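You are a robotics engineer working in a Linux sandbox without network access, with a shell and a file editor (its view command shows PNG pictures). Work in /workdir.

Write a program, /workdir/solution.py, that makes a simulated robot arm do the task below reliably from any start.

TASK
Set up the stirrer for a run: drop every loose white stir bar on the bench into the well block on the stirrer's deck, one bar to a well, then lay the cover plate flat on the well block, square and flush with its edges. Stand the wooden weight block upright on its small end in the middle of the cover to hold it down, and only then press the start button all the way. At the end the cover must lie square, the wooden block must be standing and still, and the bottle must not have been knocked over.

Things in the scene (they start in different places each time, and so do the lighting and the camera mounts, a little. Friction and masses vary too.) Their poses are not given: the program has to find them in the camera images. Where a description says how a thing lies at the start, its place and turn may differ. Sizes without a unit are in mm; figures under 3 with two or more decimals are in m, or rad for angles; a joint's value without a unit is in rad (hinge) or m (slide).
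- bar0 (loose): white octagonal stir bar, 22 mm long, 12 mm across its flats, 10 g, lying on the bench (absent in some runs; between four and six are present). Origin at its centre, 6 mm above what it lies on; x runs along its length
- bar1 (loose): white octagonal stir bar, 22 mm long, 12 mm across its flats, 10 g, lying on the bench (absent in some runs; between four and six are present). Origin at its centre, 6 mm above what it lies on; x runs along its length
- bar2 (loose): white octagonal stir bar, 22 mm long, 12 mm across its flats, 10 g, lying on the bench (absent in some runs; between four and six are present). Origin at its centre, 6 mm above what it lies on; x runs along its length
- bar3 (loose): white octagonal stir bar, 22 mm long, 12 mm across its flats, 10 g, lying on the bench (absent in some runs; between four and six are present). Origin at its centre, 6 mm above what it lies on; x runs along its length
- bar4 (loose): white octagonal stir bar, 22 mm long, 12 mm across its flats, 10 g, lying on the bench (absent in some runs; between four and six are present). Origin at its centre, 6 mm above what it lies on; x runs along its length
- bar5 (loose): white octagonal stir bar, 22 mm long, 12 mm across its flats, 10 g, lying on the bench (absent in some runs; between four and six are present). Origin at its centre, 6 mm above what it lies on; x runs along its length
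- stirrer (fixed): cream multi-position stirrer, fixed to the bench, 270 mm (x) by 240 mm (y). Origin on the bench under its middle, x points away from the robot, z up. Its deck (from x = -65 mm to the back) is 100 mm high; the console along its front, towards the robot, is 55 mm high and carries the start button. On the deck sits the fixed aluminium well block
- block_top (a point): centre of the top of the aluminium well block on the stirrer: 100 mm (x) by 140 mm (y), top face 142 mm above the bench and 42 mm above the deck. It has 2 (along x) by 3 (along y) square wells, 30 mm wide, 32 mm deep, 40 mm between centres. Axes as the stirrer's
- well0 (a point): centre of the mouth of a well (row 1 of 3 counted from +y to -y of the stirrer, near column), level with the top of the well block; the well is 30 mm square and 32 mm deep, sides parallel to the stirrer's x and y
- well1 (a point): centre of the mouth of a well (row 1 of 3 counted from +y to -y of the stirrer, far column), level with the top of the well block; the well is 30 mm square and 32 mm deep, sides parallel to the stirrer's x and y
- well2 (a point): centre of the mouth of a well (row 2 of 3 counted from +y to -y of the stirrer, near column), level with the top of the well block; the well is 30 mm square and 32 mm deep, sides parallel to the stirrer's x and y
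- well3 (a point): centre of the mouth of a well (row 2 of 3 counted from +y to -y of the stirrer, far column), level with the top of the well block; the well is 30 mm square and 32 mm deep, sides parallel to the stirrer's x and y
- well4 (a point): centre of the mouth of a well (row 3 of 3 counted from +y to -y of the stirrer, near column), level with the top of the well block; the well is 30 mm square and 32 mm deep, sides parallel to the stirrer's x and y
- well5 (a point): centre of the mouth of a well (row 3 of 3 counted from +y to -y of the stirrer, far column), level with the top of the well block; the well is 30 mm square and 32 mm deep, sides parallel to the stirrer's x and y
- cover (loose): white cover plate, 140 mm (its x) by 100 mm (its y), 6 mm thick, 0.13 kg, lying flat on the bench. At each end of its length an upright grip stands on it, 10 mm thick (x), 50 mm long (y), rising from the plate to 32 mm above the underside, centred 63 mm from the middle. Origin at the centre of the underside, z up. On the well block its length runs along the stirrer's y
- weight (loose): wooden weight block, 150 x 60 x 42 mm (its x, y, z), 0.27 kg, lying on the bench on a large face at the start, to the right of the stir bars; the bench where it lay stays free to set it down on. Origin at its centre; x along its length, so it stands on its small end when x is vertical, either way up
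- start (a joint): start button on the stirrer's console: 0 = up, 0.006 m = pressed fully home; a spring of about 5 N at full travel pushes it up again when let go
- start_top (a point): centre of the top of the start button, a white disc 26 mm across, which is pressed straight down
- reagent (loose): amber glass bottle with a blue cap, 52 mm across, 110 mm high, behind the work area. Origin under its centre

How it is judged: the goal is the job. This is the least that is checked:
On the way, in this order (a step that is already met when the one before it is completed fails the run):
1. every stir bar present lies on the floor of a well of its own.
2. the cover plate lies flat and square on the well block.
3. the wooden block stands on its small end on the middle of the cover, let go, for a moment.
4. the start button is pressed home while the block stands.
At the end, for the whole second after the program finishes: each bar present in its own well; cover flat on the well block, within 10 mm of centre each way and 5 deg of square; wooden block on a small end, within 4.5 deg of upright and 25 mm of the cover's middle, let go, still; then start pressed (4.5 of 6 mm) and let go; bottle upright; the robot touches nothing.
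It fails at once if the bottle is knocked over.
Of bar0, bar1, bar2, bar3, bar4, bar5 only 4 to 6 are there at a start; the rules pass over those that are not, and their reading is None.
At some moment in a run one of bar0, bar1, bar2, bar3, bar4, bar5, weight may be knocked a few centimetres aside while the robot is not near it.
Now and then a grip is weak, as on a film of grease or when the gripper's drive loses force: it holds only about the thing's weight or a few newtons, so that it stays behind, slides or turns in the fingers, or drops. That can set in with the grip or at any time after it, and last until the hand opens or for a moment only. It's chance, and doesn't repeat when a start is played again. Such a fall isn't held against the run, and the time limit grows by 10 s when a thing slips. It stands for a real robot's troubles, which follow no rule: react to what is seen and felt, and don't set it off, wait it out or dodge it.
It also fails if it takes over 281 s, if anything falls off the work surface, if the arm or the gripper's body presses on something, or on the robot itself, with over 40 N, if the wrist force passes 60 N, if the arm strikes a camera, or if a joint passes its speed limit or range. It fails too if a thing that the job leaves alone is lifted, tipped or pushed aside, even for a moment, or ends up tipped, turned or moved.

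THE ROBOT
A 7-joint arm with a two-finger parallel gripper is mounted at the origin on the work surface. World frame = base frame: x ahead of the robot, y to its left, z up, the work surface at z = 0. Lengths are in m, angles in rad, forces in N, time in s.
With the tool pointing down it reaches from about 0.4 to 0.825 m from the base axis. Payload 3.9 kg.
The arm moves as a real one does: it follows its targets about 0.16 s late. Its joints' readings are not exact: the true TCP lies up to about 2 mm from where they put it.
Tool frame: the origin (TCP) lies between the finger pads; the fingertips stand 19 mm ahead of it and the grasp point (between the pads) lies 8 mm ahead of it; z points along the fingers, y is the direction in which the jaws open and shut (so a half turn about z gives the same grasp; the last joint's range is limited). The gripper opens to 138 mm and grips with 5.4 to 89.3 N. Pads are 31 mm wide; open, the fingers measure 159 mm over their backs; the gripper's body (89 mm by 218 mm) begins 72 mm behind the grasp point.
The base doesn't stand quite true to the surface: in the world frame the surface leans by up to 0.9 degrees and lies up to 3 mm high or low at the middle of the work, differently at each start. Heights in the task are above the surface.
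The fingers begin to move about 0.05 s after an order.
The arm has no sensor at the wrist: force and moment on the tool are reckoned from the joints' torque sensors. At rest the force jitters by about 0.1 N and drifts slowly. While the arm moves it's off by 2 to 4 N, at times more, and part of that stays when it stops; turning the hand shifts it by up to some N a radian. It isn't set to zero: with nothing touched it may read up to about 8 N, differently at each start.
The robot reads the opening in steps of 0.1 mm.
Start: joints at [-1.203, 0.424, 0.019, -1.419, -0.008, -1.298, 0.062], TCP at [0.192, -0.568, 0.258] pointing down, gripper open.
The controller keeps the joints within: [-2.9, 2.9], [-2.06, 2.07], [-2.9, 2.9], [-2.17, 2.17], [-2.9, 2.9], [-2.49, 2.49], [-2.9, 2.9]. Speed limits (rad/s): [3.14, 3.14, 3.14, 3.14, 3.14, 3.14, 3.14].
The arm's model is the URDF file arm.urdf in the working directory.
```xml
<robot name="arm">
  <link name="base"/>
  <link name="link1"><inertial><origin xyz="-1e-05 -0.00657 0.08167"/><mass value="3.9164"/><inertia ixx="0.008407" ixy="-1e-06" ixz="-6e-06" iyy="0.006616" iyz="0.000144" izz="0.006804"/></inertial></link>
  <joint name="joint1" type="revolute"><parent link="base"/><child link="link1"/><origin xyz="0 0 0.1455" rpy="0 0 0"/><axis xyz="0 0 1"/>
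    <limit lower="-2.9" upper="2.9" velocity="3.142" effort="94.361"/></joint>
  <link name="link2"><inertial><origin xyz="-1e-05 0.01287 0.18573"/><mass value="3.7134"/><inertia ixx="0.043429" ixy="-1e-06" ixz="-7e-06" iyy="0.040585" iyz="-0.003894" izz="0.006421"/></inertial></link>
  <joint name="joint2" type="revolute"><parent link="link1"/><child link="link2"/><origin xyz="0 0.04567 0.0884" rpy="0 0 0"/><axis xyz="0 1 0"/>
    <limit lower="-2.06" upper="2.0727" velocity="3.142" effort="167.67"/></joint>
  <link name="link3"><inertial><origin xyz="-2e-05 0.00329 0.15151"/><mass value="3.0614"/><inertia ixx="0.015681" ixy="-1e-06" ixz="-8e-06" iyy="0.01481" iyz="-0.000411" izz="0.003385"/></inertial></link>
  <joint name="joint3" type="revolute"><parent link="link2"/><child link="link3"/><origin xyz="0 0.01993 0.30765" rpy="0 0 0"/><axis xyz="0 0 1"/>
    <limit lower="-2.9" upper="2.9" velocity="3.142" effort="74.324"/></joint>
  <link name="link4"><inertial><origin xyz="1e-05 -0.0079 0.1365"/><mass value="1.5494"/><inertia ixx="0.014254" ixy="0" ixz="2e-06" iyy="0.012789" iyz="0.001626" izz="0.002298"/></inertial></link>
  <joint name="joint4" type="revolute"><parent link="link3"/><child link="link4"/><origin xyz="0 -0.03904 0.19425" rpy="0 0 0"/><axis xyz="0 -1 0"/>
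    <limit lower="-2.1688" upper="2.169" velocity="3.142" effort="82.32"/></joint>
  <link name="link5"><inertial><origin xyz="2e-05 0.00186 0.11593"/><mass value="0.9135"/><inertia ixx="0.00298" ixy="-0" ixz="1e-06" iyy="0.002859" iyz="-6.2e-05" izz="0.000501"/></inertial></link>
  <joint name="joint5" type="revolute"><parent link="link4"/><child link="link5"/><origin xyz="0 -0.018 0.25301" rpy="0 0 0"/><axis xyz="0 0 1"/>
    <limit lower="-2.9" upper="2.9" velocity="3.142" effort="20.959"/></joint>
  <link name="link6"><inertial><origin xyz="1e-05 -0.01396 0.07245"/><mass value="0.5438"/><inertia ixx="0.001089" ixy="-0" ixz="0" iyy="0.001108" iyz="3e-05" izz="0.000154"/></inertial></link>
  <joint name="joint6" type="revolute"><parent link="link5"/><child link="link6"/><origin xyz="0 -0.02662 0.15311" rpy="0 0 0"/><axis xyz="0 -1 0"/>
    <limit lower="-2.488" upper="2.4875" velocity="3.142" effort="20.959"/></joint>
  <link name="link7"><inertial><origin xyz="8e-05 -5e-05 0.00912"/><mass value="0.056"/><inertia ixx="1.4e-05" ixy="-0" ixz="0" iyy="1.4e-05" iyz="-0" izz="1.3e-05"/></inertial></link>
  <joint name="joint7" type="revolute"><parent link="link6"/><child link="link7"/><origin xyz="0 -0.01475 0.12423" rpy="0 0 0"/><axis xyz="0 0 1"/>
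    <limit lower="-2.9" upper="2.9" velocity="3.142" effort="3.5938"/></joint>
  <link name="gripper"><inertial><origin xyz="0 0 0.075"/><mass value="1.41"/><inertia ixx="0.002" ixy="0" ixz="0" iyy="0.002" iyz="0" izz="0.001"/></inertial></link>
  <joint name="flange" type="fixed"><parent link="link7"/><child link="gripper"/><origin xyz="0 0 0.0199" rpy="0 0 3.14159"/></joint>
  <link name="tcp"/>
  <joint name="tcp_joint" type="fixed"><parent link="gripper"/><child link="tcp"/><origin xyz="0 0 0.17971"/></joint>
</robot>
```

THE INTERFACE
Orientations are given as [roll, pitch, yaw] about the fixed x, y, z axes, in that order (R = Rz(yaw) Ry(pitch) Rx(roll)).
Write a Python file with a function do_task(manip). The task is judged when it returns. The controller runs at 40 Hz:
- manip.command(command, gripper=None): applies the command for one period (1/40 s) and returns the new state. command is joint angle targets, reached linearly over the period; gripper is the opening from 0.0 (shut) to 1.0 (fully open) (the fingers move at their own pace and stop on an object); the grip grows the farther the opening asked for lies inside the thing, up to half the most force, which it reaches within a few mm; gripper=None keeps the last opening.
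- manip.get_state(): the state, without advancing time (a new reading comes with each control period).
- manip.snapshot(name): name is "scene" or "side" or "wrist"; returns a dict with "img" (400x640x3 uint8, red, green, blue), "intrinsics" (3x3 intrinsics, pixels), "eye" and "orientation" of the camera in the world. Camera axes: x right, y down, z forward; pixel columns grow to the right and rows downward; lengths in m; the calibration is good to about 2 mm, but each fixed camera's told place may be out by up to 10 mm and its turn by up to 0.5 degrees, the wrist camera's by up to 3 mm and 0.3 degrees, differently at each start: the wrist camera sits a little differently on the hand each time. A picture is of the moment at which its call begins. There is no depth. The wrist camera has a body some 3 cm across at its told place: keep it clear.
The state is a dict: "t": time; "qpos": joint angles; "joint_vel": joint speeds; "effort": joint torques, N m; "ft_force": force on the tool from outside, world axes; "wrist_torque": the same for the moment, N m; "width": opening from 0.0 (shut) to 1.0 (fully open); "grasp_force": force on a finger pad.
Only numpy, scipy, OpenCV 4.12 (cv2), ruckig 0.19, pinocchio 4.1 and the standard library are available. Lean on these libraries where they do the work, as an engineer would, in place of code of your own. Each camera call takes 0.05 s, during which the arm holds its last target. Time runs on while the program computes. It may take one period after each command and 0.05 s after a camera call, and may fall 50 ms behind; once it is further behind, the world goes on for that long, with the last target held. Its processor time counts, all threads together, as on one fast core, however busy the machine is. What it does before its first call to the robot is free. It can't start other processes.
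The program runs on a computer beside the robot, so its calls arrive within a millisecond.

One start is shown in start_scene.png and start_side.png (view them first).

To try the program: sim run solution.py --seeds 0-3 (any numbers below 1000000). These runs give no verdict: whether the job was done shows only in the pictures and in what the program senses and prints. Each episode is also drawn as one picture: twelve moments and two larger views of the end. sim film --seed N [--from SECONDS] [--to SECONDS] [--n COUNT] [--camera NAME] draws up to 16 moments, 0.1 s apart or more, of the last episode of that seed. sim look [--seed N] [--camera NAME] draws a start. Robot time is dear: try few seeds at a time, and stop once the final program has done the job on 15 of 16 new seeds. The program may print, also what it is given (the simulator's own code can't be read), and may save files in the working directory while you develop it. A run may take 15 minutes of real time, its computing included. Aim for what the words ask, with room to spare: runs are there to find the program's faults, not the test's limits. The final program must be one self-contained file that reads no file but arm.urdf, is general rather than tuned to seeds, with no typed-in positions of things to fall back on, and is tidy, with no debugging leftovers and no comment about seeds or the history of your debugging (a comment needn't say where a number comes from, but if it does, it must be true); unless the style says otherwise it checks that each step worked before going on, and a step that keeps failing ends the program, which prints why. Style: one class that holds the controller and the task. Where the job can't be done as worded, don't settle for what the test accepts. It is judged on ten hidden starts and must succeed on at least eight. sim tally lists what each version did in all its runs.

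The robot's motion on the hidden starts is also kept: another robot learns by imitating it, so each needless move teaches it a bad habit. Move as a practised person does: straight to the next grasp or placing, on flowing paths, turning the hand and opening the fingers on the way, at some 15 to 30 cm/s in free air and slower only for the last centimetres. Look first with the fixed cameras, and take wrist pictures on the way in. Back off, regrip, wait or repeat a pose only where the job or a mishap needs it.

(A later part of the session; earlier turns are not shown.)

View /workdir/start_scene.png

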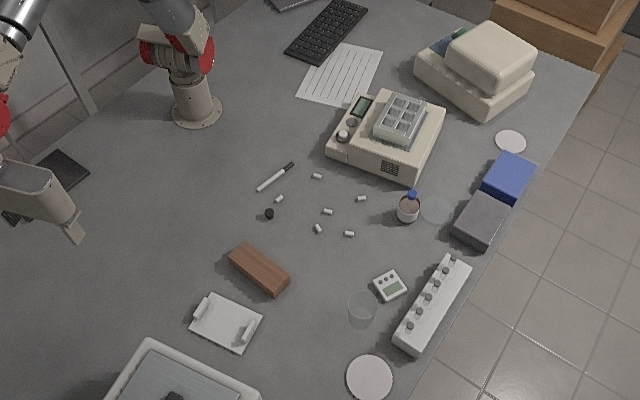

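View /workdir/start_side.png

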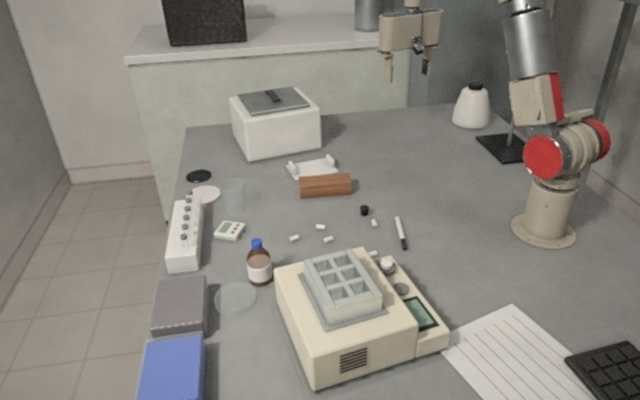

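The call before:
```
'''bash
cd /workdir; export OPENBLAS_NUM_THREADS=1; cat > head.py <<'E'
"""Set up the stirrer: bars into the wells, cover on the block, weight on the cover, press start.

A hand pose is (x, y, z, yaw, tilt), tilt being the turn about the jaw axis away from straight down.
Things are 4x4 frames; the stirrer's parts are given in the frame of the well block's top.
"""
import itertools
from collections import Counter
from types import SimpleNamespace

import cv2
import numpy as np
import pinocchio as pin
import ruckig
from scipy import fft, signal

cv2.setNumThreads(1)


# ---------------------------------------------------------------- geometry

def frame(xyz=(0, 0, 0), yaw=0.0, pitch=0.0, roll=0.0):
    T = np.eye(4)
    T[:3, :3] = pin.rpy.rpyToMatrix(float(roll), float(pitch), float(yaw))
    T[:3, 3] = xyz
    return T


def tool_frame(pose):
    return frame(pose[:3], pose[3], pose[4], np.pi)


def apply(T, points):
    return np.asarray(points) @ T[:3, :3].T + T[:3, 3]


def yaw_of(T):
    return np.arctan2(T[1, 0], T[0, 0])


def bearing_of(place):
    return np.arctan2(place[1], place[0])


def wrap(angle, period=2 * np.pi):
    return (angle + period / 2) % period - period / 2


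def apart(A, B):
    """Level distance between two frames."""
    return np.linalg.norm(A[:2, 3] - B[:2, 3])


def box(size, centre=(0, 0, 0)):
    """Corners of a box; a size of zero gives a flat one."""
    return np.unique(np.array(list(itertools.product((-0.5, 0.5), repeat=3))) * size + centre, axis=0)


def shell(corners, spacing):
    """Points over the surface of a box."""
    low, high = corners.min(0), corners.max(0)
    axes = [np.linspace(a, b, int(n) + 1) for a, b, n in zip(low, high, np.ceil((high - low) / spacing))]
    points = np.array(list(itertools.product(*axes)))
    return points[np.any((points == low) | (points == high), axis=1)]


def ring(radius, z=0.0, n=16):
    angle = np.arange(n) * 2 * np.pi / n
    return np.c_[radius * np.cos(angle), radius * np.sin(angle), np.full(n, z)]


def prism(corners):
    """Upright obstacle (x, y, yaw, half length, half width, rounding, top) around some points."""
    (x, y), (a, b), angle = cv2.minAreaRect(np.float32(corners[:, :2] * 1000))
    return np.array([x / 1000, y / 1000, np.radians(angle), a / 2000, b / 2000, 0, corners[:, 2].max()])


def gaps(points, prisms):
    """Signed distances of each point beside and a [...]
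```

        self.history = self.history[1:] + [(self.state["ft_force"][2], self.hand_frame()[2, 3])]

    def play(self, ticks=None, alarm=bool):
        """Follow the path for some periods, or to its end; False if the alarm cut it short."""
        for _ in range(len(self.path) - 1 if ticks is None else ticks):
            self.tick()
            if alarm():
                return False
        return True

    def profile(self, delta, speed):
        """Progress from 0 to 1, period by period, of a jerk-limited stroke."""
        length = max(np.linalg.norm(delta[:3]), 0.18 * abs(delta[3]), 0.27 * abs(delta[4]), 1e-5)
        order, trajectory = ruckig.InputParameter(1), ruckig.Trajectory(1)
        order.target_position, order.max_velocity = [length], [speed]
        order.max_acceleration, order.max_jerk = [0.8], [4.0]
        self.otg.calculate(order, trajectory)
        times = np.linspace(0, trajectory.duration, int(np.ceil(trajectory.duration / DT)) + 1)
        return np.array([trajectory.at_time(t)[0][0] for t in times]) / length

    def stroke(self, delta, speed, start=0):
        """Add a displacement to the path, on top of what is under way; returns the period in which it ends."""
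        delta = np.r_[delta, np.zeros(5 - len(delta))]
        progress = self.profile(delta, speed)
        end = start + len(progress)
        self.path = np.vstack([self.path, np.tile(self.path[-1], (max(0, end - len(self.path)), 1))])
        self.path[start:end] += progress[:, None] * delta
        self.path[end:] += delta
        return end - 1

    def halt(self):
        """Drop the rest of the path and brake smoothly."""
        step = self.path[min(1, len(self.path) - 1)] - self.path[0]
        self.path = self.path[0] + np.r_[0, np.cumsum(np.cos(np.arange(1, 10) / 10 * np.pi / 2) ** 2)][:, None] * step

    def hand_points(self, opening):
        return np.vstack([HAND] + [FINGER_POINTS + (0, side * (opening / 2 + 0.0055), 0) for side in (-1, 1)])

    def route(self, goal, obstacles, load=(), drop=0.035, last=0.012, speed=EASE):
        """Plan an arc to a pose, in which rising, crossing and sinking overlap as far as the obstacles allow.

        The hand arrives straight down from drop above the goal, and takes the last part at the given speed.
        """
        start, goal = self.path[-1], np.array(goal, float)
        across = (goal - start) * (1, 1, 0, 1, 1)
        progress = self.profile(across, CRUISE)
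        span = np.linalg.norm(across * (1, 1, 0, 0.11, 0.11))
        points = np.vstack([self.hand_points(max(self.opening, self.width)), *load])
        knots = np.linspace(0, 1, int(span / 0.025) + 3)
        lowest = []
        for pose in start + knots[:, None] * across:
            placed = apply(tool_frame(pose), points)
            beside, above = gaps(placed, obstacles[np.hypot(*(obstacles[:, :2] - pose[:2]).T) < 0.33])
            room = above[beside < 0.02].min(initial=placed[:, 2].min() - self.bench_z(pose))
            lowest.append(pose[2] + 0.018 - room)
        lowest = np.interp(progress, knots, lowest)
        ticks = np.arange(len(progress))
        left, short = progress * span > 0.002, (1 - progress) * span > 0.002
        top = max(lowest[left & short].max(initial=start[2]), start[2], goal[2] + drop * (span > 0.004), goal[2] + last)
        risen = self.stroke((0, 0, top - start[2]), HOIST)
        rising = np.minimum.accumulate(self.path[::-1, 2])[::-1]
        wait = (np.searchsorted(rising, np.minimum(lowest, top) - 1e-4) - ticks)[left].max(initial=0)
        self.stroke(across, CRUISE, wait)
        fall = np.r_[0, 0, goal[2] + last - top, 0, 0]
        sinking = top + fall[2] * self.profile(fall, HOIST)
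        allowed = np.searchsorted(-sinking, 1e-4 - np.clip(lowest, goal[2] + drop, top))
        begin = (ticks + wait - allowed)[short].max(initial=max(risen - 8, 0))
        end = self.stroke(fall, HOIST, begin)
        self.stroke((0, 0, -last), speed, max(begin, end - 7, wait + len(progress) - 12))

    def settle(self, tolerance=0.001, alarm=bool):
        """Finish the path and let the arm catch up; False if the alarm went off."""
        def there():
            return np.linalg.norm(self.hand_frame()[:3, 3] - self.path[0, :3]) < tolerance

        if self.play(alarm=alarm) and not there():
            self.play(24, lambda: there() or alarm())
        return not alarm()

    def land(self, limit, alarm=bool):
        """Follow the path down, but stop where the open fingers touch or something pushes up by limit; True if so."""
        while self.path[0, 2] - self.path[-1, 2] > 0.035:
            if not self.play(1, alarm):
                return False
        rest = np.mean(self.history, axis=0)[0]
        empty = self.width < self.opening + 0.003

        def touching():
            force, height = np.array(self.history[-3:]).T
            stalled = height[0] - height[-1] < 0.0006
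            return force.mean() - rest > (limit if stalled else limit + 8) or (empty and self.state["grasp_force"] > 0.8)

        self.settle(alarm=lambda: touching() or alarm())
        if not touching():
            return False
        self.path = self.path[:1].copy()
        self.path[0, 2] = self.history[-1][1]
        return True

    def grip(self, least, most):
        """Close the fingers; True if they stop on something of a thickness in the given range."""
        self.opening = max(0.0, least - 0.007)
        for k in range(40):
            before = self.width
            self.tick()
            if k > 4 and abs(self.width - before) < 0.00025:
                break
        self.held_width = self.width
        return least < self.width < most

    def release(self, gap):
        self.opening = max(self.width, self.held_width) + gap
        self.play(16, lambda: self.width > self.opening - gap / 3)

    def choose(self, grasps, obstacles, enough=0.01):
        """The reachable grasp that best trades its cost against the room it leaves around the hand."""
        best, top = None, -np.inf
        for grasp in sorted(grasps, key=lambda grasp: grasp.cost):
            if enough - grasp.cost <= top:
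                break
            points = apply(tool_frame(grasp.pose), self.hand_points(grasp.opening))
            grasp.room = np.maximum(*gaps(points, obstacles)).min(initial=1) if len(obstacles) else 1
            score = min(grasp.room, enough) + min(grasp.room - 0.004, 0) - grasp.cost
            if score > top and self.reachable(grasp.pose):
                best, top = grasp, score
        return best

    # ------------------------------------------------------------ the picture of the bench

    def bench_z(self, place):
        return self.plane @ (1, *(place[:2] - BENCH_CENTRE))

    def bench_patch(self, centre=BENCH_CENTRE, size=BENCH_SIZE, z=0.0):
        return frame((*centre, self.bench_z(centre) + z), 0, -self.plane[1], self.plane[2]), size

    def note_height(self, name, place, z, sigma):
        """Take a measured height of the bench into the plane that stands for it."""
        self.heights[name] = np.r_[1, place[:2] - BENCH_CENTRE, z] / sigma
        rows = np.array(list(self.heights.values()))
        self.plane_doubt = np.linalg.inv(rows[:, :3].T @ rows[:, :3] + np.diag(np.array([0.003, 0.008, 0.008]) ** -2))
        self.plane = self.plane_doubt @ rows[:, :3].T @ rows[:, 3]

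    def shapes(self, *left_out):
        """Convex shapes of the large things."""
        things = {"stirrer": (self.block, STIRRER), "bottle": (self.bottle, [BOTTLE]),
                  "cover": (self.cover, COVER), "weight": (self.weight, [WEIGHT])}
        return [apply(T, part) for name, (T, parts) in things.items() for part in parts
                if name not in left_out and T is not None]

    def obstacles(self, *left_out, bar=None):
        """Everything on the bench as upright prisms, but for the named things and the given bar."""
        rounds = [(self.bottle, 0.026, 0.085), (self.bottle, 0.019, 0.11), (self.button, 0.021, BUTTON_HEIGHT)]
        rounds += [(T, BEAKER_RADIUS, BEAKER_HEIGHT) for T in self.beakers]
        prisms = [(*T[:2, 3], 0, 0, 0, radius, self.bench_z(T[:2, 3]) + height) for T, radius, height in rounds]
        prisms += [prism(shape) for shape in self.shapes("bottle", *left_out)]
        prisms += [prism(apply(T, BAR)) for T in self.bars if T is not bar]
        prisms += [p for p in self.clutter if bar is None or gaps([bar[:3, 3]], [p])[0] > 0.004]
        return np.array(prisms)

    def hand_shapes(self, width):
        fingers = [FINGER + (0, side * (width / 2 + 0.0055), 0) for side in (-1, 1)]
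        return fingers + [box((0.036, 0.24, 0.02), (0, 0, -0.067))]

    def look(self, camera, load=()):
        """Take a picture, with the robot and the shapes it holds (given in the tool frame) blanked out."""
        if len(self.path) > 4:   # the targets stand still for two periods: lead by one before, catch up by one after
            self.path = self.path[1:]
            self.tick()
            self.path = self.path[1:]
        self.state = self.manip.get_state()
        view = make_view(self.manip.snapshot(camera))
        view.hand = self.hand_frame()
        shapes = [apply(view.hand, shape) for shape in self.hand_shapes(self.width) + list(load)]
        if camera == "wrist":
            view.T[:3, 3] -= view.hand[:3, :3] @ self.mount_error
            view.free[305:] = 0
        else:
            joints = [box((0.11, 0.11, 0.11), self.data.oMi[k].translation) for k in (1, 2, 4, 6, 7)]
            shapes += [apply(view.hand, BODY)] + [np.vstack(pair) for pair in zip(joints, joints[1:])]
            if camera == "scene" and self.scene_error is not None:
                view.T[:2, 3] -= self.scene_error
        return hide(view, shapes, 3)

    def play_to_view(self, points, height, alarm=bool):
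        """Follow the path to the best moment for a wrist picture of some points, early enough to correct its end."""
        eye = hide(self.eye, self.hand_shapes(self.opening), 8)
        to_go = self.path - self.path[-1]
        last = max(np.flatnonzero((to_go[:, 2] >= height) | (np.hypot(*to_go[:, :2].T) > 0.06)), default=0)
        moments = np.arange(last, -1, -3)
        scores = [in_sight(eye, apply(np.linalg.inv(tool_frame(self.path[k])), points)) - 0.004 * (last - k)
                  for k in moments]
        return self.play(moments[np.argmax(scores)] + LAG - 2, alarm)

    def hover(self, place, yaw):
        """Stop with the hand upright and the wrist camera looking down on a place."""
        self.halt()
        self.route((*(place[:2] - 0.03 * np.array([np.cos(yaw), np.sin(yaw)])), place[2] + 0.16, yaw, 0),
                   self.obstacles(), drop=0, last=0)
        self.settle(0.004)

    def survey(self):
        """Find everything with the fixed cameras, and the wrist camera's true place from the finger pads."""
        scene, side = (make_view(self.manip.snapshot(camera)) for camera in ("scene", "side"))
        score, T = search_flat([scene, side], MOUTHS, self.bench_patch(z=BLOCK_HEIGHT), range(-30, 31, 5), 0.004)
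        strength, self.bottle = find_cap([scene, side], BENCH, 0.003)
        if score < 0.3 or strength < 12:
            raise RuntimeError("the well block or the bottle is not to be seen")
        self.block = fit_resting(scene, scene.grey, MOUTHS, T, (2, 2, 1))[0]
        console = self.block @ frame((STIRRER[0][:, 0].mean(), 0, BUTTON_HEIGHT - BLOCK_HEIGHT))
        self.button = search_flat([scene], BUTTON, (console, (0.06, 0.24)), [0], 0.002)[1]
        bare = hide(scene, self.shapes(), 4)
        self.cover, self.weight = self.find_cover(bare, self.bench_patch()), self.find_weight(bare, 0, RESTS[:1])
        if self.cover is None or self.weight is None:
            raise RuntimeError("the cover or the weight is not to be seen")
        self.beakers = find_beakers(bare)
        self.update_bars(scene)
        small = find_clutter(hide(scene, self.shapes() + [apply(T, BAR * 1.5) for T in self.bars], 5))
        self.clutter = [prism(points + (0, 0, 0.014)) for points in small]

        self.state = self.manip.get_state()
        eye = make_view(self.manip.snapshot("wrist"))
        eye.T = np.linalg.inv(self.hand_frame()) @ eye.T
        points, normals, signs = outline(eye, np.eye(4), PAD_FACES, 3)
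        inner = normals[:, 0] * points[:, 1] < 0
        pads, share = fit_edges(eye, eye.grey, (points[inner], normals[inner], signs[inner]), np.eye(4),
                                [0.003] * 3 + [1e-4] * 3, (16, 8, 3, 2), floor=8, bevel=0.01)
        if share > 0.6:
            self.mount_error = pads[:3, 3]
        eye.T[:3, 3] -= self.mount_error
        eye.free[:] = 0
        eye.free[12:300, 12:-12] = 255
        self.eye = eye

    def find_cover(self, view, patch):
        score, T = search_flat([view], PLATE, patch, range(0, 180, 6), 0.004, 1.5)
        T, share = fit_resting(view, view.grey, PLATE, T, (4, 3, 2, 1))
        return T if score > 0.35 and share > 0.35 else None

    def find_weight(self, view, floor, rests=RESTS):
        overlap, T = find_wood(view, floor, rests)
        return fit_resting(view, view.warm, [(WEIGHT, 1)], T, (3, 2, 2))[0] if overlap > 0.65 else None

    def update_bars(self, view, close=False):
        """Merge the bars that a view shows on the bench with those known; a close view overrules a distant one."""
        view = hide(view, self.shapes(), 5 if close else 1)
        below = view.T[:2, 3] + view.T[2, 3] * view.T[:2, 2]
        patch = self.bench_patch(below, (0.5, 0.5)) if close else self.bench_patch()
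        seen = [T for T in find_bars(view, patch, 0.00125 if close else 0.0015) if 0.33 < np.hypot(*T[:2, 3]) < 0.82]
        if close and self.scene_error is None:
            self.anchor(seen)
        missing = [old for old in self.bars if all(apart(old, T) > 0.015 for T in seen)]
        gone = [old for old in missing if in_sight(view, apply(old, BAR * 2)) == 1
                and (not close or apart(old, patch[0]) < 0.2)]
        if close:
            self.phantoms += gone
        else:
            seen = [next((old for old in self.bars if apart(old, T) < 0.008), T) for T in seen
                    if all(apart(T, phantom) > 0.006 for phantom in self.phantoms)]
        self.bars = seen + [old for old in missing if not any(old is T for T in gone)]

    def update_strays(self, view):
        """Look for bars that lie on the console, the deck or the top of the well block."""
        self.bars = [T for T in self.bars if T[2, 3] < 0.03 or in_sight(view, apply(T, BAR * 2)) < 1]
        for k, part in enumerate(STIRRER):
            size = np.ptp(part, axis=0)[:2]
            top = self.block @ frame((*part.mean(0)[:2], part[:, 2].max()))
            higher = [apply(self.block, other) for other in STIRRER[k + 1:]]
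            mouths = [apply(self.block, mouth * (1, 1, 0)) for mouth, _ in MOUTHS]
            for T in find_bars(hide(view, higher), (top, size + 0.06), 0.00125):
                sunk = k == 2 and in_sight(hide(view, mouths, 1), apply(T, BAR * 0.5)) == 0
                if not sunk and all(apart(T, other) > 0.015 for other in self.bars + [self.button]):
                    self.bars.append(T)

    def anchor(self, seen):
        """Shift all that the scene camera placed, so that its bars agree with the wrist camera's."""
        errors = np.array([old[:2, 3] - T[:2, 3] for old in self.bars for T in seen if apart(old, T) < 0.025])
        if len(errors):
            agreement = np.linalg.norm(errors[:, None] - errors, axis=2) < 0.005
            self.scene_error = errors[agreement[np.argmax(agreement.sum(1))]].mean(0)
            for T in [self.block, self.button, self.bottle, self.cover, self.weight] + self.beakers + self.bars:
                T[:2, 3] -= self.scene_error
            for p in self.clutter:
                p[:2] -= self.scene_error

    def watch_bench(self):
        """Look over the bench with the scene camera for whatever has moved."""
        view = self.look("scene")
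        if self.weight[2, 3] < 0.1 and in_sight(view, apply(self.weight, WEIGHT * 1.3)) == 1:
            rest = min(RESTS, key=lambda rest: abs(rest[0][2, :3] @ (1, 2, 3)) != abs(self.weight[2, :3] @ (1, 2, 3)).round())
            T = self.find_weight(hide(view, self.shapes("weight", "cover"), 4), self.bench_z(self.weight[:2, 3]), [rest])
            if T is not None and (apart(T, self.weight) > 0.008 or abs(T[:3, 0] @ self.weight[:3, 0]) < 0.995):
                self.weight = T
        if not self.covered:
            self.update_bars(view)

    def see_bottle(self, view):
        if in_sight(view, apply(self.bottle, ring(0.03, 0.11))) == 1:
            strength, T = find_cap([view], self.bench_patch(self.bottle[:2, 3], (0.09, 0.09)), 0.0015)
            if strength > 15 and apart(T, self.bottle) < 0.02:
                self.bottle = T

    def see_block(self, view):
        """Refine the well block from a wrist picture; the spacing of its wells also tells its height."""
        T = self.block
        if "block" not in self.heights:
            T = frame((*T[:2, 3], self.bench_z(T[:2, 3]) + BLOCK_HEIGHT), yaw_of(T))
            T = search_flat([view], MOUTHS, (T, (0.19, 0.19)), (-2.5, 0, 2.5), 0.002)[1]
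        T, share = fit_resting(view, view.grey, MOUTHS, T, (5, 4, 2, 2), 0.005 if "block" not in self.heights else 0.0005)
        if share > 0.55 and in_sight(view, apply(T, WELLS)) > 0.45:
            self.button[:3, 3] += T[:3, 3] - self.block[:3, 3]
            self.block = T
            self.note_height("block", T[:2, 3], T[2, 3] - BLOCK_HEIGHT, 0.001)

    # ------------------------------------------------------------ the bars

    def plan_bar_grasp(self, bar, like=None):
        """Across the bar with the hand upright if there is room, else turned or tilted away from what is near."""
        on_bench = bar[2, 3] < 0.03
        centre = np.r_[bar[:2, 3], self.bench_z(bar[:2, 3]) + 0.006 if on_bench else bar[2, 3]]
        bearing = bearing_of(centre)
        grasps = []
        for turn, tilt in itertools.product(np.radians(range(0, 360, 15)), (0, 0.25, -0.25, 0.45, -0.45, 0.62, -0.62)):
            yaw = bearing + wrap(yaw_of(bar) + turn - bearing)
            cost = 0.001 * abs(np.sin(turn)) + 0.004 * min(abs(wrap(turn, np.pi / 2)) / 0.5, 1)
            cost += 0.007 * tilt ** 2 + 0.002 * abs(tilt) + 0.0003 * (yaw - bearing) ** 2
            if like is not None:
                cost += 0.003 * (abs(yaw - like.pose[3]) + abs(tilt - like.pose[4]))
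            # A tilted hand takes the bar with the lower corner of its pads.
            ahead = TIP * np.sin(tilt) - np.clip(0.02 * tilt, -0.009, 0.009)
            height = 0.002 + 0.0155 * abs(np.sin(tilt)) + TIP * np.cos(tilt) - 0.006
            pose = np.r_[centre + (ahead * np.cos(yaw), ahead * np.sin(yaw), height), yaw, tilt]
            opening = 0.012 * abs(np.cos(turn)) + 0.022 * abs(np.sin(turn)) + 0.014
            grasps.append(SimpleNamespace(pose=pose, opening=opening, cost=cost, bar=bar, centre=centre))
        near = self.obstacles(bar=bar)
        grasp = self.choose(grasps, near[gaps([centre], near)[0][:, 0] < 0.2])
        if grasp is not None:
            row = np.r_[1, centre[:2] - BENCH_CENTRE]
            doubt = np.sqrt(row @ self.plane_doubt @ row)
            grasp.feel = 0.002 + 2.5 * doubt if on_bench and doubt > 0.0013 else 0.0   # how far to feel on for the bench
        return grasp

    def load_bar(self):
        grasps = []
        for bar in sorted(self.bars, key=lambda T: np.linalg.norm(T[:2, 3] - self.path[-1, :2])):
            grasp = self.plan_bar_grasp(bar)
            if grasp is not None:
                grasps.append(grasp)
                if grasp.room > 0.005:
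                    break
        if not grasps:
            self.phantoms, self.bars = self.phantoms + self.bars, []
            return "what looks like a bar is out of reach"
        return self.fetch_bar(max(grasps, key=lambda grasp: grasp.room))

    def route_to_bar(self, grasp, drop):
        self.opening = grasp.opening
        self.route(grasp.pose - (0, 0, grasp.feel, 0, 0), self.obstacles(bar=grasp.bar), drop=drop + grasp.feel,
                   last=0.004 + 1.6 * grasp.feel if grasp.feel else 0.01, speed=CREEP if grasp.feel else EASE)

    def fetch_bar(self, grasp):
        self.route_to_bar(grasp, 0.035 if np.linalg.norm(grasp.pose[:2] - self.path[-1, :2]) > 0.1 else 0.1)
        if trouble := self.check_well():
            return trouble
        for _ in range(3):
            self.play_to_view(apply(grasp.bar, BAR * 2), 0.15 if self.scene_error is None else 0.1)
            view = self.look("wrist")
            if grasp.bar[2, 3] > 0.03:
                self.update_strays(view)
            self.update_bars(view, close=True)
            self.see_bottle(view)
            bar = min(self.bars, key=lambda T: apart(T, grasp.bar), default=None)
            if bar is None or apart(bar, grasp.bar) > 0.08:
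                self.halt()
                return "the bar is not where it seemed to be"
            old, grasp = grasp, self.plan_bar_grasp(bar, like=grasp)
            if grasp is None or grasp.room < -0.004:
                self.halt()
                return "there is no room for the hand"
            change = grasp.pose - old.pose
            if np.linalg.norm(change * (1, 1, 0, 0.06, 0.06)) < 0.028:
                self.opening = grasp.opening
                self.stroke(change, 0.12)
                break
            self.halt()
            self.route_to_bar(grasp, 0.1)
        if self.land(7):
            floor = apply(self.hand_frame(), FINGER)[:, 2].min()
            if abs(floor + 0.006 - grasp.centre[2]) > 0.004 + grasp.feel:
                self.hover(grasp.centre, grasp.pose[3])
                return "the hand met something on the way down"
            ray = grasp.centre - view.T[:3, 3]
            grasp.centre = grasp.centre + ray * (floor + 0.006 - grasp.centre[2]) / ray[2]
            if floor < 0.03:
                self.note_height(len(self.heights), grasp.centre, floor, 0.0005)
            self.stroke((0, 0, 0.0015), CREEP)
        count = len(self.bars) + self.filled.sum()
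        self.bars = [T for T in self.bars if T is not bar]
        if not self.grip(0.009, 0.027):
            self.recover_bar(count)
            return "the fingers missed the bar"
        if not self.drop_bar(apply(np.linalg.inv(self.hand_frame()), grasp.centre) * (1, 0, 1)):
            self.recover_bar(count)
            return "the bar slipped"
        return None

    def drop_bar(self, inside):
        """Carry the held bar to the farthest empty well, so that it passes over no full one, and let it go."""
        well = np.flatnonzero(~self.filled)[0]
        start = self.path[-1]

        def goal():
            place = apply(self.block, WELLS[well])
            for turn in sorted((0, np.pi / 2, -np.pi / 2), key=lambda turn: abs(turn - start[3]) + (turn < 0) * np.pi):
                pose = np.array([0, 0, 0, yaw_of(self.block) + turn, start[4]])
                T = tool_frame(pose)
                pose[:3] = place - apply(T, inside)
                pose[2] = place[2] + 0.003 - apply(T, FINGER)[:, 2].min()
                if self.reachable(pose):
                    return pose
            raise RuntimeError("the well is out of reach")

        def lost():
            return self.width < 0.008

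        self.route(goal(), self.obstacles(), drop=0.012, last=0.006)
        if not self.play_to_view(apply(self.block, WELLS), 0.017, lost):
            return False
        self.see_block(self.look("wrist", [BAR * 1.5 + inside]))
        if "block" not in self.heights:
            self.settle(0.002, lost)
            self.see_block(self.look("wrist", [BAR * 1.5 + inside]))
        self.stroke(goal() - self.path[-1], EASE)
        self.land(7, lost)
        if lost():
            return False
        self.release(0.012)
        self.filled[well], self.unchecked_well = True, well
        self.stroke((0, 0, 0.016), HOIST)
        self.watch_bench()
        return True

    def check_well(self):
        """On the way from a well, see that the bar lies in it; the same picture shows what the bottle hid."""
        well, self.unchecked_well = self.unchecked_well, None
        if well is None:
            return None
        place = apply(self.block, WELLS[well])
        self.play(alarm=lambda: np.linalg.norm(self.hand_frame()[:2, 3] - place[:2]) > 0.04)
        view = self.look("wrist")
        self.update_bars(view, close=True)
        if not well_contrast(view, self.block)[well] > 55:
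            self.update_strays(view)
            if any(T[2, 3] > 0.03 for T in self.bars):
                self.filled[well] = False
                self.halt()
                return "the bar missed its well"
        return None

    def recover_bar(self, count):
        """Look for a lost bar, first where it was lost and then from over the wells, until count are accounted for."""
        self.halt()
        self.release(0.014)
        hand = self.hand_frame()
        stirrer = [prism(shape) for shape in self.shapes("bottle", "cover", "weight")]
        by_stirrer = gaps([hand[:3, 3]], stirrer)[0].min() < 0.04
        spot = np.r_[self.path[-1, :2], 0.08 if by_stirrer else 0.0]
        stops = [(spot, self.path[-1, 3])] + [(apply(self.block, (x, -0.04, -0.04)), yaw_of(self.block)) for x in (0, -0.11)]
        for place, yaw in stops:
            self.hover(place, yaw)
            view = self.look("wrist")
            self.watch_bench()
            self.update_bars(view, close=True)
            if by_stirrer:
                self.update_strays(view)
            if by_stirrer and len(self.bars) + self.filled.sum() < count:
                contrast = np.where(self.filled, 0, np.nan_to_num(well_contrast(view, self.block)))
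                self.filled[np.argmax(contrast)] |= contrast.max() > 70
            if len(self.bars) + self.filled.sum() >= count:
                return
        print("A dropped bar is nowhere to be seen.")

    # ------------------------------------------------------------ the cover

    def plan_cover_grasp(self, like=None):
        """By one of the cover's grips, preferring the one nearer the robot and the least turning."""
        grasps = []
        for end, side, height in itertools.product((-1, 1), (-1, 1), (0.011, 0.016)):
            place = apply(self.cover, (end * GRIP_X, 0, height + TIP))
            bearing = bearing_of(place)
            yaw = bearing + wrap(yaw_of(self.cover) + side * np.pi / 2 - bearing)
            cost = 0.04 * np.hypot(*place[:2]) + 0.001 * abs(yaw - bearing) + 0.4 * (height - 0.011)
            if like is not None:
                cost += 0.1 * np.linalg.norm(np.r_[place, yaw, 0] - like.pose)
            grasps.append(SimpleNamespace(pose=np.r_[place, yaw, 0], opening=0.03, cost=cost))
        return self.choose(grasps, self.obstacles("cover"))

    def lay_cover(self):
        if self.cover[2, 3] < 0.01:
            self.cover[2, 3] = self.bench_z(self.cover[:2, 3])
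        grasp = self.plan_cover_grasp()
        if grasp is None:
            raise RuntimeError("the cover is out of reach")
        self.opening = grasp.opening
        self.route(grasp.pose, self.obstacles(), drop=0.045)
        if trouble := self.check_well():
            return trouble
        if self.cover[2, 3] < 0.01 and not self.filled.all():
            self.play_to_view(apply(self.weight, WEIGHT * (1.3, 2.2, 0)), 0.14)
            self.update_bars(self.look("wrist"), close=True)
            if self.bars:
                self.halt()
                return "there is another bar"
        if self.filled.sum() < 4:
            raise RuntimeError(f"only {self.filled.sum()} bars were found")
        self.play_to_view(apply(self.cover, shell(COVER[0], 0.05)), 0.1)
        view = self.look("wrist")
        T = search_flat([view], PLATE, (self.cover, (0.24, 0.24)), range(-6, 7, 3), 0.0025, 1.0)[1]
        T, share = fit_resting(view, view.grey, PLATE, T, (8, 6, 4, 2, 2))
        if share < 0.45:
            self.locate_cover()
            return "the cover is not where it seemed to be"
        self.cover = T
        grasp = self.plan_cover_grasp(like=grasp) or grasp
        self.stroke(grasp.pose - self.path[-1], 0.12)
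        if self.land(8) and self.path[0, 2] > grasp.pose[2] + 0.006:
            self.locate_cover()
            return "the hand met something on the way down"
        if not self.grip(0.008, 0.013):
            self.release(0.02)
            self.locate_cover()
            return "the fingers missed the grip"
        held = np.linalg.inv(self.hand_frame()) @ self.cover
        return self.carry_cover(frame((held[0, 3], GRIP_X * np.sign(held[1, 3]), held[2, 3]), np.pi / 2, 0, np.pi))

    def carry_cover(self, held):
        def goal():
            options = [self.block @ frame(yaw=side * np.pi / 2) @ np.linalg.inv(held) for side in (-1, 1)]
            T = min(options, key=lambda T: abs(yaw_of(T) - yaw_of(self.block)))
            return np.r_[T[:3, 3] - (0, 0, 0.004), yaw_of(T), 0]

        def lost():
            return abs(self.width - self.held_width) > 0.002

        load = [apply(held, shell(part, 0.025)) for part in COVER]
        self.route(goal(), self.obstacles("cover"), load, drop=0.025, speed=CREEP)
        if self.play_to_view(apply(self.block, WELLS), 0.021, lost):
            view = self.look("wrist")
            view.T = np.linalg.inv(view.hand) @ view.T
            model = outline(view, held, [(PLATE[0][0], 0)], 5)
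            T, share = fit_edges(view, view.grey, model, held, (0.003, 0.0003, 0.001, 0.01, 0.05, 0.002), (6, 4, 2, 2))
            print("DBG cover in hand", share, (T[:3, 3] - held[:3, 3]).round(4), pin.log3(T[:3, :3] @ held[:3, :3].T).round(3))
            self.land(4, lost)
        if lost():
            self.halt()
            self.release(0.02)
            self.locate_cover()
            return "the cover slipped"
        self.release(0.018)
        self.cover = frame(self.block[:3, 3], yaw_of(self.block) + np.pi / 2)
        self.stroke((0, 0, 0.04), HOIST)
        self.play(LAG + 12)
        view = self.look("wrist")
        T, share = fit_resting(view, view.grey, [(PLATE[0][0], 0)], self.cover, (6, 4, 2, 2))
        print("DBG cover placed", share, apart(T, self.cover), wrap(yaw_of(T) - yaw_of(self.cover)))
        self.covered = True
        return None

    def locate_cover(self):
        """Find a cover that has gone astray, on the bench or on the well block."""
        self.hover(apply(self.block, (-0.12, -0.1, 0)), yaw_of(self.block))
        view = self.look("scene")
        self.cover = None
        T = self.find_cover(hide(view, self.shapes("weight"), 3), self.bench_patch())
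        if T is None:
            T = self.find_cover(view, (self.block, (0.3, 0.3)))
        if T is None:
            raise RuntimeError("the cover is not to be seen")
        self.cover = T

    # ------------------------------------------------------------ the weight

    def plan_weight_grasp(self, like=None):
        """From above: near its middle if it lies, by its top end if it stands."""
        T = self.weight
        up = np.argmax(np.abs(T[2, :3]))
        top = apply(T, WEIGHT)[:, 2].max()
        bearing = bearing_of(T[:2, 3])
        grasps = []
        for axis in (1, 2) if up == 0 else (0,):
            yaw = bearing + wrap(bearing_of(T[:2, axis]) - bearing, np.pi)
            thickness = WEIGHT_SIZE[3 - up - axis]
            places = (0,) if up == 0 else (-0.008, 0.002, -0.022, -0.035)
            for along, depth, gap in itertools.product(places, (0.029, 0.019), (0.02, 0.011)):
                pose = np.r_[T[:2, 3] + along * np.array([np.cos(yaw), np.sin(yaw)]), top - depth + TIP, yaw, 0]
                cost = 0.12 * abs(along + 0.008) + 0.3 * (0.029 - depth) + 0.15 * (0.02 - gap)
                cost += 0.001 * abs(yaw - bearing) if like is None else 0.01 * abs(yaw - like.pose[3])
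                grasps.append(SimpleNamespace(pose=pose, opening=thickness + gap, thickness=thickness, cost=cost))
        return self.choose(grasps, self.obstacles("weight"), 0.008)

    def stand_weight(self):
        self.watch_bench()
        grasp = self.plan_weight_grasp()
        if grasp is None:
            raise RuntimeError("the weight is out of reach")
        self.opening = grasp.opening
        self.route(grasp.pose, self.obstacles(), drop=0.05 if apart(self.weight, self.hand_frame()) > 0.2 else 0.1)
        self.play_to_view(apply(self.weight, WEIGHT), 0.1)
        view = self.look("wrist")
        T, share = fit_resting(view, view.warm, [(WEIGHT, 1)], self.weight, (24, 16, 8, 4, 2, 2))
        print("DBG weight", share, apart(T, self.weight))
        if share < 0.5:
            self.locate_weight()
            return "the weight is not where it seemed to be"
        self.weight = T
        grasp = self.plan_weight_grasp(like=grasp) or grasp
        self.opening = grasp.opening
        self.stroke(grasp.pose - self.path[-1], 0.12)
        if self.land(8) and self.path[0, 2] > grasp.pose[2] + 0.006:
            self.locate_weight()
            return "the hand met something on the way down"
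        if not self.grip(grasp.thickness - 0.003, grasp.thickness + 0.003):
            self.release(0.02)
            self.locate_weight()
            return "the fingers missed the weight"
        centre = apply(np.linalg.inv(self.hand_frame()), T[:3, 3]) * (1, 0, 1)
        pitch = -np.pi / 2 if abs(T[2, 0]) > 0.7 else 0
        return self.carry_weight(frame(centre, 0, pitch, 0 if grasp.thickness > 0.05 else np.pi / 2))

    def carry_weight(self, held):
        """Turn the held weight upright on the way, with the hand swinging in from the open side, and set it down."""
        lying = abs(held[0, 0]) > 0.7
        yaw = yaw_of(self.block) + (-np.pi / 2 if lying else np.round(self.path[-1, 3] / (np.pi / 2)) * np.pi / 2)

        def goal():
            pose = np.array([0, 0, 0, yaw, np.pi / 2 - np.arctan2(held[2, 0], held[0, 0])])
            pose[:3] = apply(self.cover, (0, 0, 0.006 + 0.075 - 0.004)) - apply(tool_frame(pose), held[:3, 3])
            return pose

        def lost():
            return abs(self.width - self.held_width) > 0.003

        self.route(goal(), self.obstacles("weight"), [apply(held, shell(WEIGHT, 0.03))], drop=0.025, speed=CREEP)
        if self.play(len(self.path) - 45, lost):
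            view = self.look("wrist")
            view.T = np.linalg.inv(view.hand) @ view.T
            model = outline(view, held, [(WEIGHT, 1)], 6)
            T, share = fit_edges(view, view.warm, model, held, (0.01, 0.0005, 0.005, 0.002, 0.1, 0.002), (16, 8, 4, 2, 2))
            print("DBG weight in hand", share, (T[:3, 3] - held[:3, 3]).round(4), pin.log3(T[:3, :3] @ held[:3, :3].T).round(3))
            self.land(5, lost)
        if lost():
            self.halt()
            self.release(0.02)
            self.locate_weight()
            return "the weight slipped"
        self.release(0.022)
        self.weight = self.hand_frame() @ held
        self.weighted, self.pressed = True, False
        self.stroke(-(0.12 if lying else 0.05) * self.hand_frame()[:3, 2], HOIST)
        self.play(len(self.path) - 14)
        return None

    def locate_weight(self):
        """Find a weight that has gone astray, on the bench, the deck or the cover."""
        self.hover(apply(self.block, (-0.14, -0.08, 0.05)), yaw_of(self.block))
        self.weight = self.sight_weight()
        if self.weight is None:
            raise RuntimeError("the weight is not to be seen")

    def sight_weight(self):
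        """The weight as the scene camera shows it, at the level on which the side camera agrees best."""
        scene, side = hide(self.look("scene"), [apply(self.bottle, BOTTLE)], 3), self.look("side")
        wood = cv2.blur(np.float32(wood_mask(side)), (15, 15))
        floors = self.block[2, 3] + np.array([0.006, 0.032, -0.042, -BLOCK_HEIGHT])
        options = [T for T in (self.find_weight(scene, floor) for floor in floors) if T is not None]
        return max(options, key=lambda T: sample(wood, project(side, apply(T, WEIGHT * 0.6))).mean(), default=None)

    def check_weight(self):
        """See with the scene camera that the weight stands on the middle of the cover."""
        view = hide(self.look("scene"), [apply(self.bottle, BOTTLE)], 3)
        T = self.find_weight(view, self.cover[2, 3] + 0.006, RESTS[2:])
        print("DBG standing", None if T is None else apart(T, self.cover), in_sight(view, apply(self.weight, WEIGHT)))
        if T is not None and apart(T, self.cover) < 0.014:
            return None
        self.halt()
        self.weighted = False
        if T is not None and apart(T, self.cover) < 0.07:
            self.weight = T
        else:
            self.locate_weight()
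        return "the weight does not stand on the middle of the cover"

    # ------------------------------------------------------------ the button

    def press_start(self):
        def goal():
            return np.r_[self.button[:3, 3] + (0, 0, TIP - 0.011), yaw_of(self.block), 0]

        self.opening = 0.0
        self.route(goal(), self.obstacles(), drop=0.06, last=0.016, speed=0.02)
        self.play_to_view(apply(self.button, ring(0.022)), 0.075)
        view = self.look("wrist")
        score, T = search_flat([view], BUTTON, (self.button, (0.07, 0.07)), [0], 0.001, 0.8)
        print("DBG button", score, (np.linalg.inv(self.block) @ T)[:3, 3].round(4), apart(T, self.button))
        if score > 0.3:
            self.button = T
            self.stroke(goal() - self.path[-1], EASE)
        self.play(4)
        if trouble := self.check_weight():
            return trouble
        while self.path[0, 2] - self.path[-1, 2] > 0.02:
            self.tick()
        rest = np.mean(self.history, axis=0)[0]
        home = not self.settle(alarm=lambda: np.mean(self.history[-2:], axis=0)[0] - rest > 9)
        depth = self.button[2, 3] + TIP - self.history[-1][1]
        print("DBG press", home, depth)
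        self.path = self.path[:1].copy()
        self.path[0, 2] = self.history[-1][1] - 0.0005
        self.play(4)
        self.stroke((0, 0, 0.045), HOIST)
        self.settle(0.003)
        if not home or depth < 0.003:
            return "the button did not go home"
        self.pressed = True
        return self.check_weight()


def do_task(manip):
    try:
        StirrerSetup(manip).run()
    except RuntimeError as reason:
        print("Stopped:", reason)
E
python - <<'E'
s=open('devtail.py').read()
s=s.replace("print('heights', {k: np.round(v, 4).tolist() for k, v in job.heights.items()}, 'filled', job.filled.sum())","""print('plane', job.plane.round(4), len(job.heights), 'filled', job.filled.sum())
    weak = [(round(b[2]['t'],1), round(b[2]['width']*138), round(b[2]['grasp_force'])) for a, b in zip(rec['cmd'], rec['cmd'][3:]) if a[2]['grasp_force'] > 40 and 1 < b[2]['grasp_force'] < 36 and a[1] == b[1]]
    print('weak', [w for i, w in enumerate(weak) if i == 0 or w[0] > weak[i-1][0] + .3])""")
s=s.replace("who=f.f_back.f_code.co_name","who=f.f_back.f_code.co_name if f.f_code.co_name=='look' else 'survey'").replace("f = sys._getframe(1); me = f.f_locals['self']","f = sys._getframe(1); me = job")
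open('devtail.py','w').write(s)
s=open('fake.py').read()
a=s.index('job.update_bars=')
s=s[:a]+'''job.update_bars=lambda *a,**k:None;job.see_block=lambda v:job.heights.update(block=np.zeros(4));job.see_bottle=lambda v:None;job.watch_bench=lambda:None;job.update_strays=lambda v:None;job.check_weight=lambda:None
solution.fit_resting=lambda v,i,p,T,*a:(T,1);solution.search_flat=lambda v,p,patch,*a:(1,patch[0].copy());job.survey=lambda:None
job.press_start=(lambda f:lambda:(f(),setattr(job,'pressed',True))[1])(job.press_start)
pb=job.plan_bar_grasp
def plan(b,like=None):
    g=pb(b,like)
    if like is not None and g is not None: print('   grasp room %.0f turn %.0f tilt %.2f yaw %.0f'%(g.room*1000,np.degrees(wrap(g.pose[3]-yaw_of(b),np.pi)),g.pose[4],np.degrees(g.pose[3]))) if g.cost>.003 or g.room<.008 else 0
    return g
job.plan_bar_grasp=plan
import builtins;solution.print=lambda *a:None if str(a[0]).startswith('DBG') else builtins.print(*a)
job.run()
Q=np.array(m.Q);print('   ',(np.abs(np.diff(Q,axis=0)).max(0)*40).round(1),np.abs(Q).max(0).round(2))
'''
s=s.replace("(job.opening+.009)/.138 if job.opening>.0035 else .012/.138","(job.opening+.01)/.138")
open('fake.py','w').write(s)
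E
cat head.py tail.py > solution.py; for s in $(seq 0 23); do echo "== $s $(python fake.py $s 2>&1 | tail -8)" & [ $((s%4)) = 3 ] && wait; done
```

```text
== 3    grasp room 17 turn -15 tilt 0.00 yaw 117
Done after 49.8 s, with 5 bars in the wells.
    [1.  0.7 0.  1.9 2.  2.  2.6] [1.2  0.87 0.03 2.14 1.39 1.98 1.97]
== 2    grasp room 12 turn -75 tilt -0.45 yaw 34
Done after 50.2 s, with 5 bars in the wells.
    [1.  0.8 0.  1.8 2.1 1.5 2.6] [1.19 0.79 0.03 2.02 1.53 2.   1.35]
== 0    grasp room 8 turn -90 tilt 0.00 yaw -50
   grasp room 14 turn -90 tilt 0.62 yaw -9
   grasp room 3 turn 60 tilt -0.25 yaw 69
Done after 57.0 s, with 6 bars in the wells.
    [0.9 0.8 0.  2.1 2.6 1.4 2.6] [1.2  1.21 0.03 2.07 1.56 2.03 1.83]
== 1 28.6 s, load_bar: there is no room for the hand
Traceback (most recent call last):
  File "/workdir/fake.py", line 28, in <module>
    job.run()
    ~~~~~~~^^
  File "/workdir/solution.py", line 423, in run
    raise RuntimeError(f"{step.__name__} keeps failing: {trouble}")
RuntimeError: load_bar keeps failing: there is no room for the hand
== 7    grasp room 9 turn -75 tilt 0.00 yaw -3
   grasp room 10 turn -30 tilt 0.45 yaw -76
Done after 44.8 s, with 4 bars in the wells.
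    [1.  0.9 0.  1.5 1.9 1.9 1.4] [1.2  0.9  0.03 2.06 1.54 1.85 1.15]
== 5    grasp room 10 turn 0 tilt -0.62 yaw 68
Done after 49.0 s, with 5 bars in the wells.
    [1.1 0.9 0.  1.7 2.3 2.1 2.5] [1.2  0.84 0.03 1.98 1.5  1.9  2.25]
== 6 Done after 56.7 s, with 6 bars in the wells.
    [0.8 0.7 0.  1.8 1.9 1.9 2.6] [1.2  0.85 0.03 2.14 1.46 2.04 1.75]
== 4 Done after 53.4 s, with 6 bars in the wells.
    [0.8 0.7 0.  1.8 2.6 1.9 1.7] [1.2  0.8  0.03 2.02 1.55 1.85 1.56]
== 9    grasp room 15 turn -30 tilt 0.00 yaw 35
Done after 56.5 s, with 6 bars in the wells.
    [0.9 0.8 0.  1.3 1.6 1.4 2.3] [1.2  0.93 0.03 2.11 1.39 2.06 1.6 ]
== 11   File "/workdir/fake.py", line 28, in <module>
    job.run()
    ~~~~~~~^^
  File "/workdir/solution.py", line 418, in run
    trouble = step()
  File "/workdir/solution.py", line 983, in lay_cover
    raise RuntimeError(f"only {self.filled.sum()} bars were found")
RuntimeError: only 3 bars were found
== 10    grasp room 9 turn 15 tilt -0.45 yaw 46
Done after 48.8 s, with 5 bars in the wells.
    [1.  0.9 0.  2.  2.3 1.5 2.6] [1.21 0.86 0.03 2.02 1.53 2.04 1.58]
== 8    grasp room 9 turn -60 tilt 0.00 yaw -79
Done after 48.9 s, with 5 bars in the wells.
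    [0.9 0.7 0.  1.4 2.1 1.7 2.2] [1.2  0.92 0.03 2.11 1.4  1.96 1.55]
== 15    grasp room 11 turn -90 tilt 0.25 yaw 120
Done after 44.0 s, with 4 bars in the wells.
    [1.  0.7 0.  2.3 2.5 1.6 2.6] [1.2  0.86 0.03 2.13 1.57 2.05 1.67]
== 12 Done after 42.6 s, with 4 bars in the wells.
    [0.9 0.7 0.  2.6 2.5 1.6 1.8] [1.19 0.94 0.03 2.13 1.52 2.05 1.2 ]
== 14    grasp room 8 turn -90 tilt 0.00 yaw -28
   grasp room 10 turn 75 tilt -0.62 yaw 41
   grasp room 20 turn 30 tilt -0.25 yaw 39
Done after 54.8 s, with 6 bars in the wells.
    [0.8 1.2 0.  2.1 2.1 2.2 2.6] [1.2  0.94 0.03 2.1  1.41 2.03 2.17]
== 13 Done after 49.4 s, with 5 bars in the wells.
    [1.  0.8 0.  2.1 2.3 1.9 2.1] [1.2  0.84 0.03 2.11 1.52 1.96 1.59]
== 16 Done after 52.6 s, with 5 bars in the wells.
    [1.  0.8 0.  2.1 2.1 1.6 2.4] [1.2  0.9  0.03 2.13 1.48 2.14 1.53]
== 18    grasp room 18 turn 15 tilt -0.25 yaw 36
Done after 54.7 s, with 6 bars in the wells.
    [0.9 0.7 0.  1.8 2.4 1.4 2.6] [1.2  0.8  0.03 2.05 1.56 1.77 1.64]
== 19 Done after 52.1 s, with 5 bars in the wells.
    [1.  0.9 0.  1.9 2.3 1.8 2.6] [1.19 0.84 0.03 2.01 1.58 2.09 1.11]
== 17    grasp room 8 turn -90 tilt 0.00 yaw 10
Done after 55.1 s, with 6 bars in the wells.
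    [0.9 0.9 0.  1.6 2.  1.9 2.6] [1.2  0.82 0.03 2.11 1.51 2.03 1.92]
== 21 Done after 44.5 s, with 4 bars in the wells.
    [1.  0.7 0.  1.7 2.4 1.9 2.6] [1.2  0.83 0.03 2.13 1.52 1.98 1.33]
== 23 Done after 42.6 s, with 4 bars in the wells.
    [0.9 0.7 0.  1.7 2.6 1.5 2.3] [1.2  0.8  0.03 2.14 1.55 1.84 1.31]
== 20 Done after 49.7 s, with 5 bars in the wells.
    [1.  0.7 0.  1.9 2.1 2.  2.6] [1.19 0.87 0.03 2.07 1.42 1.99 1.87]
== 22    grasp room 11 turn 15 tilt 0.25 yaw 101
Done after 55.5 s, with 6 bars in the wells.
    [1.  0.7 0.  1.2 1.8 1.7 2.6] [1.2  0.88 0.03 2.07 1.39 1.92 1.37]
```

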